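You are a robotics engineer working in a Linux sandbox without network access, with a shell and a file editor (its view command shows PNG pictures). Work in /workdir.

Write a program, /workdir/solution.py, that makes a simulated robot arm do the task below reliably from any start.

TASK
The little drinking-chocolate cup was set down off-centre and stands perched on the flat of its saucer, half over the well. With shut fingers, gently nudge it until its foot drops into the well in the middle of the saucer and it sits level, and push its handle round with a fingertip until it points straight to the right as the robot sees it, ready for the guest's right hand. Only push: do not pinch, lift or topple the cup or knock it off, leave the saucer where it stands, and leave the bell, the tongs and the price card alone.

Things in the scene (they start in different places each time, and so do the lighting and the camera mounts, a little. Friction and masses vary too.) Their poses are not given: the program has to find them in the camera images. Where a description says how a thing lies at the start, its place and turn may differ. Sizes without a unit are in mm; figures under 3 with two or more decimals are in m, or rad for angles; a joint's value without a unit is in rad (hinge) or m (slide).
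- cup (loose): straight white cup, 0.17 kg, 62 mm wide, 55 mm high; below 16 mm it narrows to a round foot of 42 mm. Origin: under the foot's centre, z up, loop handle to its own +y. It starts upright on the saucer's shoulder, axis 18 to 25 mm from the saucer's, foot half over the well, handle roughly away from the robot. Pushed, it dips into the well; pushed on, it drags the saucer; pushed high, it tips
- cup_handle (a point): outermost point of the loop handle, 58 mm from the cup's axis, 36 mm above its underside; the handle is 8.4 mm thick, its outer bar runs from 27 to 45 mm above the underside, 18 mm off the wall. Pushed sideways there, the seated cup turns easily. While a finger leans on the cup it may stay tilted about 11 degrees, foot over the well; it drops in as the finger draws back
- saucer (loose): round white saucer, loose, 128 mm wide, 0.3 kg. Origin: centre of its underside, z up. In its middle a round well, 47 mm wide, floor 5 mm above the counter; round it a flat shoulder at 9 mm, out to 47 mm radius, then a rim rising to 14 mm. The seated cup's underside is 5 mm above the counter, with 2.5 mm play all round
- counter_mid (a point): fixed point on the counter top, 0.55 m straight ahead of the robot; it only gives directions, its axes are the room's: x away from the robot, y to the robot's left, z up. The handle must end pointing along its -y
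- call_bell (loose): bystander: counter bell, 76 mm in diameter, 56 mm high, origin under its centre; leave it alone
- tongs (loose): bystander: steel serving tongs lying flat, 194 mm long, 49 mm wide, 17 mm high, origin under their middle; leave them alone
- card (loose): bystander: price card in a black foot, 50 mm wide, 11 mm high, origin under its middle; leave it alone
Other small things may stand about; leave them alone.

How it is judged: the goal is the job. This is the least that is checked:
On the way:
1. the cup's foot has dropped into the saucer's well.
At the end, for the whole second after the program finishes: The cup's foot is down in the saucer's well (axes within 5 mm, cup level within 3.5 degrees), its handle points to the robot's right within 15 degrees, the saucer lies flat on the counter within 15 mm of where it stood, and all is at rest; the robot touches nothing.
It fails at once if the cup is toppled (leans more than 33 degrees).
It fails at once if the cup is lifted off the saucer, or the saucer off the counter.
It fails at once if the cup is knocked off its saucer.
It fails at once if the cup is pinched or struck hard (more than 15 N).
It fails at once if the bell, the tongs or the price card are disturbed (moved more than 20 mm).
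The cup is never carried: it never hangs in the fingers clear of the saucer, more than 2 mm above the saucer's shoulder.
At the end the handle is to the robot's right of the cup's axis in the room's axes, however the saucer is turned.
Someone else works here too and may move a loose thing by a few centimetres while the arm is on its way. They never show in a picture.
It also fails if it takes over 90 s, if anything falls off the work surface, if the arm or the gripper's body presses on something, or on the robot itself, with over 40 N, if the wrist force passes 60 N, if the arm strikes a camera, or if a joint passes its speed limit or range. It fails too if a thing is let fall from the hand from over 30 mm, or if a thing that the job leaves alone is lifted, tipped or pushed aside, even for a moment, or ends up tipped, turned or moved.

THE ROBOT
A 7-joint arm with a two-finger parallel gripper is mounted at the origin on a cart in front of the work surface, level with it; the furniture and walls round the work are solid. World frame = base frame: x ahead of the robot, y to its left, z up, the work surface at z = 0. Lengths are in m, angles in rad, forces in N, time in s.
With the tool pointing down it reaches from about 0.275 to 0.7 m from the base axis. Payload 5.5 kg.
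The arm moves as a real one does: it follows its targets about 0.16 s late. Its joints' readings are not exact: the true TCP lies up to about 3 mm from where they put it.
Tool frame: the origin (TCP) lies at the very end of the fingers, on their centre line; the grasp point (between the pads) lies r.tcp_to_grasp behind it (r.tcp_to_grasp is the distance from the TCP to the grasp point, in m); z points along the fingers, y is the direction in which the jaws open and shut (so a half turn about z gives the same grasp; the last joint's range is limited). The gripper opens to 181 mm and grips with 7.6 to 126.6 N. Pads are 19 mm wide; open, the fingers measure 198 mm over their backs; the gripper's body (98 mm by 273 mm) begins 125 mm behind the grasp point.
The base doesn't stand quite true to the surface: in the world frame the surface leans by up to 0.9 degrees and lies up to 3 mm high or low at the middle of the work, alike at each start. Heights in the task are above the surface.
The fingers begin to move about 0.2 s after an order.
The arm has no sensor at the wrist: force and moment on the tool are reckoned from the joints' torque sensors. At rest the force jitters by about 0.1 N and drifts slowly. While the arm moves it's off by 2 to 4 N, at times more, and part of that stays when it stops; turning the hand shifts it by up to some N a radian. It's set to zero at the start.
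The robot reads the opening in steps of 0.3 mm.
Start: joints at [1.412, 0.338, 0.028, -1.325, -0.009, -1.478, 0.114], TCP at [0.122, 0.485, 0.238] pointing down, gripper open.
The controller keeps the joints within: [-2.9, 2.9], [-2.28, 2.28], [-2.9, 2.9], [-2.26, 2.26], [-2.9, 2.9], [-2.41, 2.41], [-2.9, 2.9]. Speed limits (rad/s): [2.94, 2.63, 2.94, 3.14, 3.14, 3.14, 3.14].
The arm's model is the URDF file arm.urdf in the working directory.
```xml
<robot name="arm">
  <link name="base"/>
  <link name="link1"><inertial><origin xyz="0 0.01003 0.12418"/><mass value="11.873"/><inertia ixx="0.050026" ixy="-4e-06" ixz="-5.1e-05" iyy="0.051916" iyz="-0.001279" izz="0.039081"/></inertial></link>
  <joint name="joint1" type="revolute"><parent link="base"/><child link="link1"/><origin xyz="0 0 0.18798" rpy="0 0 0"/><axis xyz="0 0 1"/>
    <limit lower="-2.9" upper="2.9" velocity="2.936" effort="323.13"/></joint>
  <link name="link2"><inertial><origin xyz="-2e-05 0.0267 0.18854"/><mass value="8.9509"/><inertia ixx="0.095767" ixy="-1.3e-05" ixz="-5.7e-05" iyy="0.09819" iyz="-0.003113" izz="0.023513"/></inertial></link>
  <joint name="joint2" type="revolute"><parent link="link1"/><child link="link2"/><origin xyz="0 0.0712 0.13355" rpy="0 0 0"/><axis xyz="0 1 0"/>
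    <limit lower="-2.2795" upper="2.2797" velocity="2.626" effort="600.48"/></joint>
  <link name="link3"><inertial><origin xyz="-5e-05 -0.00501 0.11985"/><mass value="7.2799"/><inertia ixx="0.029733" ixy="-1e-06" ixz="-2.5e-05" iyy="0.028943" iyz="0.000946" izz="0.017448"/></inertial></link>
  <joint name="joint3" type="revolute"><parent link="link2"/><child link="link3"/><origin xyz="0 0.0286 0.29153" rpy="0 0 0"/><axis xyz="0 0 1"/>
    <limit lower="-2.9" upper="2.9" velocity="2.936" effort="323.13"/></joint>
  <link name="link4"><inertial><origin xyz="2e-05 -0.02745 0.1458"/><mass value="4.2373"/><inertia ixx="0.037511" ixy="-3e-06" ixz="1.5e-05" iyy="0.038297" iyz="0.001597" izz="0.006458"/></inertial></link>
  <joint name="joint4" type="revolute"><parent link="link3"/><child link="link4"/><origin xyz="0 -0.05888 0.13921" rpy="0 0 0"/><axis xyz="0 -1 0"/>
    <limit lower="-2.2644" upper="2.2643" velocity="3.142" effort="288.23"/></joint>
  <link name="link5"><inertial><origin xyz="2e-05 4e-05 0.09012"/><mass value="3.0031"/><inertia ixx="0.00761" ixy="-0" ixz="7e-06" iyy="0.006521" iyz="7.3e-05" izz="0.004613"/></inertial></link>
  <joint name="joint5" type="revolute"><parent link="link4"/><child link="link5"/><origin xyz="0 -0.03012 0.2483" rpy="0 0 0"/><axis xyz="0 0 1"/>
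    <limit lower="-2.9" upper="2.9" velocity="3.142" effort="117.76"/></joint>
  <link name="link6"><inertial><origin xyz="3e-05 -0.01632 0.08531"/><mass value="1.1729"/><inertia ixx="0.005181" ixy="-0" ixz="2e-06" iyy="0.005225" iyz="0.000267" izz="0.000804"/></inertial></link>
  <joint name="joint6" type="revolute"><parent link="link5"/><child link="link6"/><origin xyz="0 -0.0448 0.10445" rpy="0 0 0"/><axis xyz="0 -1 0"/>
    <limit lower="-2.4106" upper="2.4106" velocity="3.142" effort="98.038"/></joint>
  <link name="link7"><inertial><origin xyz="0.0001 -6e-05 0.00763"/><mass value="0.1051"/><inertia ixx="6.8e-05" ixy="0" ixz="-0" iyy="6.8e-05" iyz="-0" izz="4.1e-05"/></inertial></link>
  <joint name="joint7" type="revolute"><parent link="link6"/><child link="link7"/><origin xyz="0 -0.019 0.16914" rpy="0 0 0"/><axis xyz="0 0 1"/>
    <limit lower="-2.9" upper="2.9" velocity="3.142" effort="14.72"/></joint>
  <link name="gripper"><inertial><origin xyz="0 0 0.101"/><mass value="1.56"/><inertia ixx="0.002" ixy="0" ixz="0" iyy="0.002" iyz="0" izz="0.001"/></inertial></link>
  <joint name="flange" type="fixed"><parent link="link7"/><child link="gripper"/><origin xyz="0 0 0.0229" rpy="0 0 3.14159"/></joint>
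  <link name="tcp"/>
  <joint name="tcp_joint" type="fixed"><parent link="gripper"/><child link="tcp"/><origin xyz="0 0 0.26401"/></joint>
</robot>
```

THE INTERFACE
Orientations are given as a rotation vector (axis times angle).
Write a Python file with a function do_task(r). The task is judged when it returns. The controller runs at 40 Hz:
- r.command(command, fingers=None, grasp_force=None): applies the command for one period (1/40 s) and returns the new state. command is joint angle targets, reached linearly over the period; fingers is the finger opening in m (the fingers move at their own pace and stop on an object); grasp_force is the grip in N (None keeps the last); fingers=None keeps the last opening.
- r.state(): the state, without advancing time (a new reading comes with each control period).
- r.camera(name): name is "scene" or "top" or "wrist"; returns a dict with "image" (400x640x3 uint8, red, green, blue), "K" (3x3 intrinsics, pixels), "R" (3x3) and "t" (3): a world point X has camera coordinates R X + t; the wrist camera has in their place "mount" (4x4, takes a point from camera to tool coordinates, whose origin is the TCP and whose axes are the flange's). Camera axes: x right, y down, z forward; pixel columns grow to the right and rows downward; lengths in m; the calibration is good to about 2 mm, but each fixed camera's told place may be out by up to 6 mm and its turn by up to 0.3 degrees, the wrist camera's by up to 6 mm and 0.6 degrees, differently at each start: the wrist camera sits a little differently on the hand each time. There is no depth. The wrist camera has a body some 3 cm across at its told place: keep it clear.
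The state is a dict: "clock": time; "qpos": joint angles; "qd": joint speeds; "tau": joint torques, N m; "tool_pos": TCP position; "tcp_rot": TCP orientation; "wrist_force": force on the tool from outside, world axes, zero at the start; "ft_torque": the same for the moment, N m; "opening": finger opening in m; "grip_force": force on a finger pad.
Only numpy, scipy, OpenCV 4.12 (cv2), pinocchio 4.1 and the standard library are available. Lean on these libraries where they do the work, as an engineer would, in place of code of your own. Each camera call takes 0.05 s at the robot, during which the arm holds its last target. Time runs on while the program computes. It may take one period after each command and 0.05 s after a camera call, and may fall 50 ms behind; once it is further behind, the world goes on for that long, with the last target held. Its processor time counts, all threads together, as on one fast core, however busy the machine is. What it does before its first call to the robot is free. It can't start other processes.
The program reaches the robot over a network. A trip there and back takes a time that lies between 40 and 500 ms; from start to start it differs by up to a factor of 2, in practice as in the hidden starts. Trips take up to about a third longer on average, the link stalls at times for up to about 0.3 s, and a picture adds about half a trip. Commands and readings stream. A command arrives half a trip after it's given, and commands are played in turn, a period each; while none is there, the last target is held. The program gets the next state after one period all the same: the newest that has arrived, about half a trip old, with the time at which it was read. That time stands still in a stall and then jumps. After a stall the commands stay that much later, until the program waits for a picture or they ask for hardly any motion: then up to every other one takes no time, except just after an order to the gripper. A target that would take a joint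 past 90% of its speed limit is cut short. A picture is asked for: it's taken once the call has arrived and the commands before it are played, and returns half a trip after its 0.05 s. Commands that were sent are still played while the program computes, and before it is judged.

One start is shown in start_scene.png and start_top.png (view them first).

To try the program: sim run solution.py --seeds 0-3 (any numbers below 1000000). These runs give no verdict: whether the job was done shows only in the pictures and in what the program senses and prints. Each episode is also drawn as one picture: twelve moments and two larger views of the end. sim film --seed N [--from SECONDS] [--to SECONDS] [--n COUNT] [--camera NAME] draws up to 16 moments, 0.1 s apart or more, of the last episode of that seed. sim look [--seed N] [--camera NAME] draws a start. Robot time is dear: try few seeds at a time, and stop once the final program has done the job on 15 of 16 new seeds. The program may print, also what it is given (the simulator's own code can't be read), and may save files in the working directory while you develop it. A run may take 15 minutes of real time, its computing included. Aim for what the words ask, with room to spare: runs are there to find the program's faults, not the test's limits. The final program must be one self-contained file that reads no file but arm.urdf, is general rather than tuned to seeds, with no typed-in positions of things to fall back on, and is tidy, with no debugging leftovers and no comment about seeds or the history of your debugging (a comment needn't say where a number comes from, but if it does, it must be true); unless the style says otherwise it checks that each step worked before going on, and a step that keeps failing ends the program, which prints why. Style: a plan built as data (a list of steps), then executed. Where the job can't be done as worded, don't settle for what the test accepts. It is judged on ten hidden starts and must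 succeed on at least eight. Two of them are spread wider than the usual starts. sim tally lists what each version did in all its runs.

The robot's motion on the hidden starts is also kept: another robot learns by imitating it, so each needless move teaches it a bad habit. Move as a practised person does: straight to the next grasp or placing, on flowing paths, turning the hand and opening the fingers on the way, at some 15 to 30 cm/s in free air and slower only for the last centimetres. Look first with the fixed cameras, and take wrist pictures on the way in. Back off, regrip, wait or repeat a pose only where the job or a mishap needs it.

View /workdir/start_scene.png

View /workdir/start_top.png

```bash
cd /workdir; ls -la; sim --help; cat arm.urdf | head -5; nproc; python -V
```

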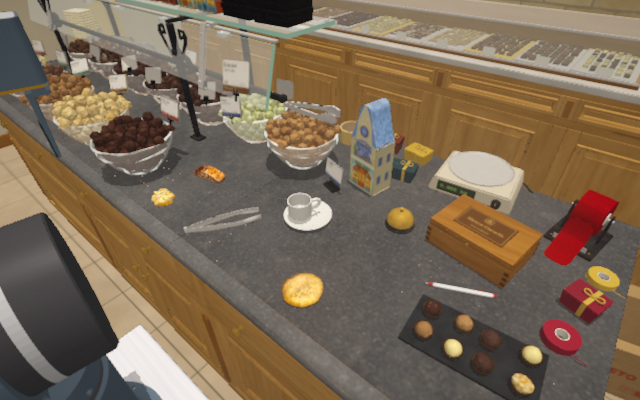

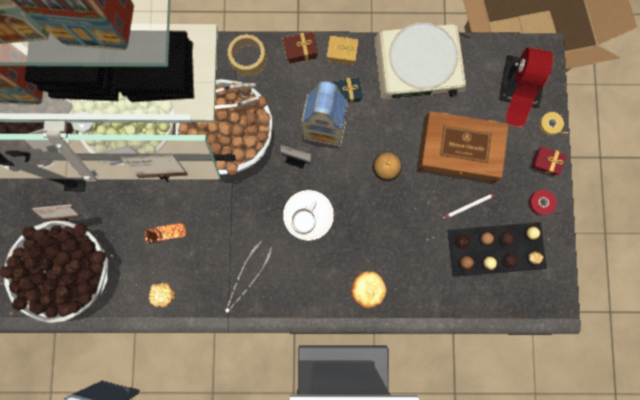

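```text
total 732
drwxr-xr-x  3 agent agent   4096 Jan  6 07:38 .
drwxr-xr-x 23 root  root    4096 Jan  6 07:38 ..
-rw-r--r--  1 agent agent   3493 Jan  1  1970 arm.urdf
drwxr-xr-x  2 agent agent   4096 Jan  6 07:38 pics
-rw-r--r--  1 agent agent 374476 Jan  1  1970 start_scene.png
-rw-r--r--  1 agent agent 354761 Jan  1  1970 start_top.png
usage: sim [-h] {run,look,film,tally} ...

positional arguments:
  {run,look,film,tally}

options:
  -h, --help            show this help message and exit
<robot name="arm">
  <link name="base"/>
  <link name="link1"><inertial><origin xyz="0 0.01003 0.12418"/><mass value="11.873"/><inertia ixx="0.050026" ixy="-4e-06" ixz="-5.1e-05" iyy="0.051916" iyz="-0.001279" izz="0.039081"/></inertial></link>
  <joint name="joint1" type="revolute"><parent link="base"/><child link="link1"/><origin xyz="0 0 0.18798" rpy="0 0 0"/><axis xyz="0 0 1"/>
    <limit lower="-2.9" upper="2.9" velocity="2.936" effort="323.13"/></joint>
4
Python 3.13.15
```

```bash
cd /workdir; for c in run look film tally; do sim $c --help; done; ls pics; sim look --seed 1 --camera wrist; sim look --seed 1
```

```text
usage: sim run [-h] [--seeds SEEDS] [--film] program

positional arguments:
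  program

options:
  -h, --help     show this help message and exit
  --seeds SEEDS
  --film
usage: sim look [-h] [--seed SEED] [--camera CAMERA]

options:
  -h, --help       show this help message and exit
  --seed SEED
  --camera CAMERA
usage: sim film [-h] [--seed SEED] [--from START] [--to STOP] [--n N]
                [--camera CAMERA]

options:
  -h, --help       show this help message and exit
  --seed SEED
  --from START
  --to STOP
  --n N
  --camera CAMERA
usage: sim tally [-h] [program]

positional arguments:
  program

options:
  -h, --help  show this help message and exit
picture: /workdir/pics/look_1.png
picture: /workdir/pics/look_2.png
```

View /workdir/pics/look_1.png

View /workdir/pics/look_2.png

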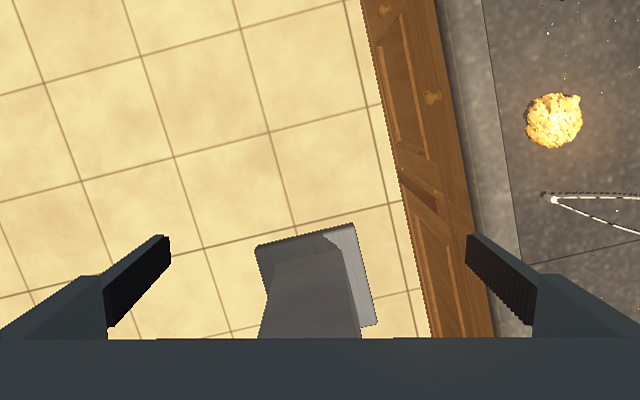

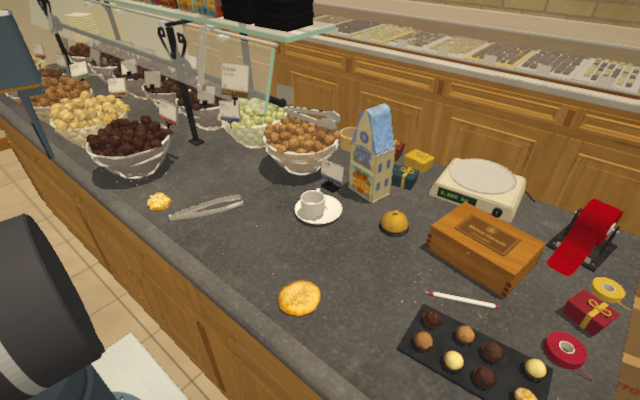

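```bash
cd /workdir; mkdir -p dev data; cat > dev/grab.py <<'E'
import numpy as np, pickle, time, os
def do_task(r):
    d={}
    s=r.state(); print(s, r.tcp_to_grasp, [a for a in dir(r) if not a.startswith('_')])
    for n in ("top","scene","wrist"):
        d[n]=r.camera(n); print(n, r.state()["clock"], {k:np.round(v,4).tolist() for k,v in d[n].items() if k!="image"})
    d['s']=s
    k=len([f for f in os.listdir('data') if f.startswith('g')])
    pickle.dump(d,open(f'data/g{k}_{int(time.time()*1000)%100000}.pkl','wb'))
E
sim run dev/grab.py --seeds 0-7; ls data
```

```text
seed 0: ran (2.26 s)
  peaks (forces smoothed over 0.04 s; joint_speed as a share of its limit): {'wrist_N': 0.04, 'joint_speed': 0.0}
  printed:
    {'clock': 0.0, 'qpos': array([ 1.4117969 ,  0.33866442,  0.02808125, -1.32553985, -0.00920629,
           -1.47850895,  0.11410438]), 'qd': array([-0.0008323 , -0.00047892, -0.00073861, -0.00023516,  0.00024438,
            0.00119364,  0.00012311]), 'tau': array([ 6.40453815e-02, -5.42337831e+01, -3.11364796e+00,  2.57982107e+01,
           -1.69264471e+00,  3.97068583e-02,  9.34332293e-03]), 'tool_pos': array([0.12154823, 0.48470457, 0.23805638]), 'tcp_rot': array([ 2.47651695e+00,  1.93205078e+00, -1.29065630e-03]), 'wrist_force': array([0., 0., 0.]), 'ft_torque': array([-0.0029703 , -0.0019213 , -0.00446781]), 'grip_force': 0.0, 'opening': 0.18088} 0.0115 ['PlanningError', 'camera', 'command', 'state', 'tcp_to_grasp']
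    top 0.225 {'K': [[535.1074, 0.0, 327.3737], [0.0, 535.1074, 204.7166], [0.0, 0.0, 1.0]], 'R': [[0.0026, -0.9999, 0.0141], [-0.9886, -0.0047, -0.1502], [0.1502, -0.0135, -0.9886]], 't': [0.095, 0.641, 1.2809]}
    scene 0.5583 {'K': [[363.9154, 0.0, 323.9033], [0.0, 363.9154, 201.8823], [0.0, 0.0, 1.0]], 'R': [[0.64, -0.7682, -0.0158], [-0.479, -0.3828, -0.79], [0.6008, 0.5131, -0.613]], 't': [-0.3392, 0.3664, 0.5475]}
    wrist 0.8667 {'K': [[417.1696, 0.0, 313.6787], [0.0, 417.1696, 202.8029], [0.0, 0.0, 1.0]], 'mount': [[0.0002, -0.9734, -0.229, 0.0828], [1.0, 0.0001, 0.0004, -0.0066], [-0.0004, -0.229, 0.9734, -0.2444], [0.0, 0.0, 0.0, 1.0]]}
seed 1: ran (2.02 s)
  peaks (forces smoothed over 0.04 s; joint_speed as a share of its limit): {'wrist_N': 0.04, 'joint_speed': 0.0}
  printed:
    {'clock': 0.0, 'qpos': array([ 1.41179972,  0.33866701,  0.02807732, -1.32554265, -0.0092055 ,
           -1.4785015 ,  0.11409881]), 'qd': array([-0.00071188, -0.00017308,  0.00083258,  0.00047728,  0.00034775,
            0.00056853,  0.00035905]), 'tau': array([ 6.54002945e-02, -5.42237012e+01, -3.10880125e+00,  2.58102120e+01,
           -1.68366393e+00,  4.35789910e-02,  9.18546844e-03]), 'tool_pos': array([0.12154858, 0.48470592, 0.23805425]), 'tcp_rot': array([ 2.47651336e+00,  1.93205720e+00, -1.28790090e-03]), 'wrist_force': array([0., 0., 0.]), 'ft_torque': array([ 0.00440888, -0.0100873 ,  0.00298443]), 'grip_force': 0.0, 'opening': 0.18088} 0.0115 ['PlanningError', 'camera', 'command', 'state', 'tcp_to_grasp']
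    top 0.1833 {'K': [[535.1074, 0.0, 327.3737], [0.0, 535.1074, 204.7166], [0.0, 0.0, 1.0]], 'R': [[-0.0192, -0.9997, 0.0162], [-0.9919, 0.017, -0.1262], [0.1259, -0.0185, -0.9919]], 't': [0.0911, 0.6066, 1.2922]}
    scene 0.4167 {'K': [[363.9154, 0.0, 323.9033], [0.0, 363.9154, 201.8823], [0.0, 0.0, 1.0]], 'R': [[0.6463, -0.763, 0.0076], [-0.4592, -0.3969, -0.7948], [0.6094, 0.5102, -0.6069]], 't': [-0.3485, 0.3792, 0.5243]}
    wrist 0.6583 {'K': [[417.1696, 0.0, 313.6787], [0.0, 417.1696, 202.8029], [0.0, 0.0, 1.0]], 'mount': [[0.0002, -0.9734, -0.229, 0.0828], [1.0, 0.0001, 0.0004, -0.0066], [-0.0004, -0.229, 0.9734, -0.2444], [0.0, 0.0, 0.0, 1.0]]}
seed 2: ran (2.14 s)
  peaks (forces smoothed over 0.04 s; joint_speed as a share of its limit): {'wrist_N': 0.04, 'joint_speed': 0.0}
  printed:
    {'clock': 0.0, 'qpos': array([ 1.41180351,  0.3386671 ,  0.02807913, -1.32554011, -0.00920856,
           -1.47849924,  0.11410069]), 'qd': array([ 0.0005046 ,  0.0001555 ,  0.00043695, -0.00083554,  0.00024609,
            0.00014833,  0.00010448]), 'tau': array([ 6.38635013e-02, -5.42329552e+01, -3.12386936e+00,  2.57981007e+01,
           -1.68988268e+00,  4.03910984e-02, -1.56178033e-03]), 'tool_pos': array([0.12154758, 0.48470885, 0.2380552 ]), 'tcp_rot': array([ 2.47651084e+00,  1.93206297e+00, -1.27991260e-03]), 'wrist_force': array([0., 0., 0.]), 'ft_torque': array([ 0.00111036,  0.00579282, -0.00315499]), 'grip_force': 0.0, 'opening': 0.18088} 0.0115 ['PlanningError', 'camera', 'command', 'state', 'tcp_to_grasp']
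    top 0.2 {'K': [[535.1074, 0.0, 327.3737], [0.0, 535.1074, 204.7166], [0.0, 0.0, 1.0]], 'R': [[-0.0292, -0.9996, 0.0048], [-0.9888, 0.0282, -0.1464], [0.1462, -0.0091, -0.9892]], 't': [0.1031, 0.6224, 1.3092]}
    scene 0.4833 {'K': [[363.9154, 0.0, 323.9033], [0.0, 363.9154, 201.8823], [0.0, 0.0, 1.0]], 'R': [[0.6495, -0.7602, 0.0132], [-0.462, -0.4084, -0.7873], [0.6039, 0.5053, -0.6165]], 't': [-0.3518, 0.3579, 0.5546]}
    wrist 0.7667 {'K': [[417.1696, 0.0, 313.6787], [0.0, 417.1696, 202.8029], [0.0, 0.0, 1.0]], 'mount': [[0.0002, -0.9734, -0.229, 0.0828], [1.0, 0.0001, 0.0004, -0.0066], [-0.0004, -0.229, 0.9734, -0.2444], [0.0, 0.0, 0.0, 1.0]]}
seed 3: ran (1.95 s)
  peaks (forces smoothed over 0.04 s; joint_speed as a share of its limit): {'wrist_N': 0.04, 'joint_speed': 0.0}
  printed:
    {'clock': 0.0, 'qpos': array([ 1.41180078,  0.3386666 ,  0.02807632, -1.32554043, -0.00920171,
           -1.47850299,  0.11410158]), 'qd': array([ 7.47241655e-05,  3.18030697e-04, -2.19097643e-04, -6.43794610e-04,
           -1.52893105e-04, -5.57658825e-04, -2.91555014e-06]), 'tau': array([ 7.40991961e-02, -5.42286499e+01, -3.11860574e+00,  2.57888934e+01,
           -1.69014479e+00,  4.62428510e-02,  1.12895914e-02]), 'tool_pos': array([0.12154689, 0.48470648, 0.23805504]), 'tcp_rot': array([ 2.47651883e+00,  1.93205545e+00, -1.29040098e-03]), 'wrist_force': array([0., 0., 0.]), 'ft_torque': array([-0.0029343 , -0.0040792 , -0.00623781]), 'grip_force': 0.0, 'opening': 0.18088} 0.0115 ['PlanningError', 'camera', 'command', 'state', 'tcp_to_grasp']
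    top 0.1667 {'K': [[535.1074, 0.0, 327.3737], [0.0, 535.1074, 204.7166], [0.0, 0.0, 1.0]], 'R': [[-0.0124, -0.9999, 0.0076], [-0.991, 0.0113, -0.1333], [0.1332, -0.0092, -0.9911]], 't': [0.0919, 0.6212, 1.3103]}
    scene 0.3833 {'K': [[363.9154, 0.0, 323.9033], [0.0, 363.9154, 201.8823], [0.0, 0.0, 1.0]], 'R': [[0.6779, -0.7344, 0.0329], [-0.43, -0.4324, -0.7926], [0.5963, 0.5231, -0.6089]], 't': [-0.3535, 0.3622, 0.5481]}
    wrist 0.5917 {'K': [[417.1696, 0.0, 313.6787], [0.0, 417.1696, 202.8029], [0.0, 0.0, 1.0]], 'mount': [[0.0002, -0.9734, -0.229, 0.0828], [1.0, 0.0001, 0.0004, -0.0066], [-0.0004, -0.229, 0.9734, -0.2444], [0.0, 0.0, 0.0, 1.0]]}
seed 4: ran (1.95 s)
  peaks (forces smoothed over 0.04 s; joint_speed as a share of its limit): {'wrist_N': 0.04, 'joint_speed': 0.0}
  printed:
    {'clock': 0.0, 'qpos': array([ 1.41180038,  0.33866712,  0.02807833, -1.32553817, -0.00920491,
           -1.47850318,  0.11409547]), 'qd': array([-2.46876306e-04, -5.03563339e-04, -4.34654757e-04, -4.09331300e-05,
            1.62956878e-04, -2.21544337e-04, -5.05079437e-06]), 'tau': array([ 6.74815444e-02, -5.42411145e+01, -3.12228997e+00,  2.57999496e+01,
           -1.69473114e+00,  5.36636347e-02, -4.00410464e-03]), 'tool_pos': array([0.12154771, 0.48470765, 0.23805568]), 'tcp_rot': array([ 2.47651066e+00,  1.93206480e+00, -1.28589951e-03]), 'wrist_force': array([0., 0., 0.]), 'ft_torque': array([ 0.01158622, -0.00832171,  0.01244228]), 'grip_force': 0.0, 'opening': 0.18088} 0.0115 ['PlanningError', 'camera', 'command', 'state', 'tcp_to_grasp']
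    top 0.1667 {'K': [[535.1074, 0.0, 327.3737], [0.0, 535.1074, 204.7166], [0.0, 0.0, 1.0]], 'R': [[-0.0327, -0.9993, 0.016], [-0.9878, 0.0299, -0.1526], [0.152, -0.0208, -0.9882]], 't': [0.0956, 0.6411, 1.2722]}
    scene 0.3833 {'K': [[363.9154, 0.0, 323.9033], [0.0, 363.9154, 201.8823], [0.0, 0.0, 1.0]], 'R': [[0.6422, -0.7664, 0.0145], [-0.4792, -0.4161, -0.7728], [0.5983, 0.4893, -0.6345]], 't': [-0.3478, 0.3758, 0.549]}
    wrist 0.6 {'K': [[417.1696, 0.0, 313.6787], [0.0, 417.1696, 202.8029], [0.0, 0.0, 1.0]], 'mount': [[0.0002, -0.9734, -0.229, 0.0828], [1.0, 0.0001, 0.0004, -0.0066], [-0.0004, -0.229, 0.9734, -0.2444], [0.0, 0.0, 0.0, 1.0]]}
seed 5: ran (2.0 s)
  peaks (forces smoothed over 0.04 s; joint_speed as a share of its limit): {'wrist_N': 0.04, 'joint_speed': 0.0}
  printed:
    {'clock': 0.0, 'qpos': array([ 1.41180099,  0.33866414,  0.0280776 , -1.32554473, -0.00920437,
           -1.47850672,  0.11409461]), 'qd': array([-0.0004127 , -0.00086786,  0.00019385, -0.000248  ,  0.00021011,
           -0.00109524, -0.00048252]), 'tau': array([ 7.16866543e-02, -5.42435632e+01, -3.11304981e+00,  2.57842528e+01,
           -1.69655044e+00,  3.78872899e-02,  1.34575691e-02]), 'tool_pos': array([0.12154691, 0.48470307, 0.23805487]), 'tcp_rot': array([ 2.47650609e+00,  1.93206279e+00, -1.29410358e-03]), 'wrist_force': array([0., 0., 0.]), 'ft_torque': array([-0.00097917,  0.00262093,  0.00420137]), 'grip_force': 0.0, 'opening': 0.18088} 0.0115 ['PlanningError', 'camera', 'command', 'state', 'tcp_to_grasp']
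    top 0.175 {'K': [[535.1074, 0.0, 327.3737], [0.0, 535.1074, 204.7166], [0.0, 0.0, 1.0]], 'R': [[-0.0197, -0.9997, 0.013], [-0.9873, 0.0174, -0.1579], [0.1577, -0.016, -0.9874]], 't': [0.0935, 0.6287, 1.3017]}
    scene 0.4083 {'K': [[363.9154, 0.0, 323.9033], [0.0, 363.9154, 201.8823], [0.0, 0.0, 1.0]], 'R': [[0.6299, -0.7767, 0.0002], [-0.4574, -0.3711, -0.8081], [0.6277, 0.509, -0.589]], 't': [-0.3348, 0.3952, 0.5115]}
    wrist 0.6417 {'K': [[417.1696, 0.0, 313.6787], [0.0, 417.1696, 202.8029], [0.0, 0.0, 1.0]], 'mount': [[0.0002, -0.9734, -0.229, 0.0828], [1.0, 0.0001, 0.0004, -0.0066], [-0.0004, -0.229, 0.9734, -0.2444], [0.0, 0.0, 0.0, 1.0]]}
seed 6: ran (2.13 s)
  peaks (forces smoothed over 0.04 s; joint_speed as a share of its limit): {'wrist_N': 0.04, 'joint_speed': 0.0}
  printed:
    {'clock': 0.0, 'qpos': array([ 1.41179665,  0.33866367,  0.0280775 , -1.32554164, -0.0092095 ,
           -1.47849973,  0.11409949]), 'qd': array([ 4.55202641e-05, -5.68033018e-04, -3.19378340e-04,  1.99815339e-05,
            1.47226435e-05, -2.71858577e-04,  7.29390095e-05]), 'tau': array([ 7.60314336e-02, -5.42242237e+01, -3.11321770e+00,  2.58000193e+01,
           -1.70100534e+00,  4.55589149e-02,  2.14652478e-03]), 'tool_pos': array([0.121552  , 0.48470694, 0.23805651]), 'tcp_rot': array([ 2.47651759e+00,  1.93205410e+00, -1.27662870e-03]), 'wrist_force': array([0., 0., 0.]), 'ft_torque': array([0.00509729, 0.00185496, 0.00236415]), 'grip_force': 0.0, 'opening': 0.18088} 0.0115 ['PlanningError', 'camera', 'command', 'state', 'tcp_to_grasp']
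    top 0.2 {'K': [[535.1074, 0.0, 327.3737], [0.0, 535.1074, 204.7166], [0.0, 0.0, 1.0]], 'R': [[0.0237, -0.9997, 0.0105], [-0.9895, -0.025, -0.1426], [0.1429, -0.007, -0.9897]], 't': [0.0599, 0.6202, 1.3101]}
    scene 0.4833 {'K': [[363.9154, 0.0, 323.9033], [0.0, 363.9154, 201.8823], [0.0, 0.0, 1.0]], 'R': [[0.6368, -0.771, -0.0047], [-0.4783, -0.3902, -0.7867], [0.6048, 0.5032, -0.6173]], 't': [-0.3364, 0.4005, 0.5366]}
    wrist 0.7583 {'K': [[417.1696, 0.0, 313.6787], [0.0, 417.1696, 202.8029], [0.0, 0.0, 1.0]], 'mount': [[0.0002, -0.9734, -0.229, 0.0828], [1.0, 0.0001, 0.0004, -0.0066], [-0.0004, -0.229, 0.9734, -0.2444], [0.0, 0.0, 0.0, 1.0]]}
seed 7: ran (2.31 s)
  peaks (forces smoothed over 0.04 s; joint_speed as a share of its limit): {'wrist_N': 0.04, 'joint_speed': 0.0}
  printed:
    {'clock': 0.0, 'qpos': array([ 1.41179768,  0.33866722,  0.0280769 , -1.32554581, -0.00920489,
           -1.47850581,  0.11409934]), 'qd': array([ 2.85095857e-05, -6.55676793e-05,  6.19242705e-04, -7.07129920e-04,
            1.50578733e-04,  2.65605849e-04, -3.13444774e-04]), 'tau': array([ 8.47323157e-02, -5.42399460e+01, -3.12998536e+00,  2.58093489e+01,
           -1.69547242e+00,  2.88678535e-02,  1.00843168e-02]), 'tool_pos': array([0.12154901, 0.48470213, 0.23805302]), 'tcp_rot': array([ 2.47651226e+00,  1.93205040e+00, -1.29702730e-03]), 'wrist_force': array([0., 0., 0.]), 'ft_torque': array([-0.00622212,  0.00416686,  0.01128829]), 'grip_force': 0.0, 'opening': 0.18088} 0.0115 ['PlanningError', 'camera', 'command', 'state', 'tcp_to_grasp']
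    top 0.2417 {'K': [[535.1074, 0.0, 327.3737], [0.0, 535.1074, 204.7166], [0.0, 0.0, 1.0]], 'R': [[-0.0158, -0.9992, 0.0372], [-0.991, 0.0106, -0.1336], [0.1331, -0.039, -0.9903]], 't': [0.07, 0.6178, 1.2859]}
    scene 0.575 {'K': [[363.9154, 0.0, 323.9033], [0.0, 363.9154, 201.8823], [0.0, 0.0, 1.0]], 'R': [[0.6185, -0.7858, -0.0017], [-0.4593, -0.3598, -0.8121], [0.6376, 0.503, -0.5835]], 't': [-0.3399, 0.3815, 0.5266]}
    wrist 0.9167 {'K': [[417.1696, 0.0, 313.6787], [0.0, 417.1696, 202.8029], [0.0, 0.0, 1.0]], 'mount': [[0.0002, -0.9734, -0.229, 0.0828], [1.0, 0.0001, 0.0004, -0.0066], [-0.0004, -0.229, 0.9734, -0.2444], [0.0, 0.0, 0.0, 1.0]]}
8 run
g0_23940.pkl
g1_25236.pkl
g2_25532.pkl
g3_25711.pkl
g4_31636.pkl
g5_32447.pkl
g6_32971.pkl
g7_33018.pkl
```

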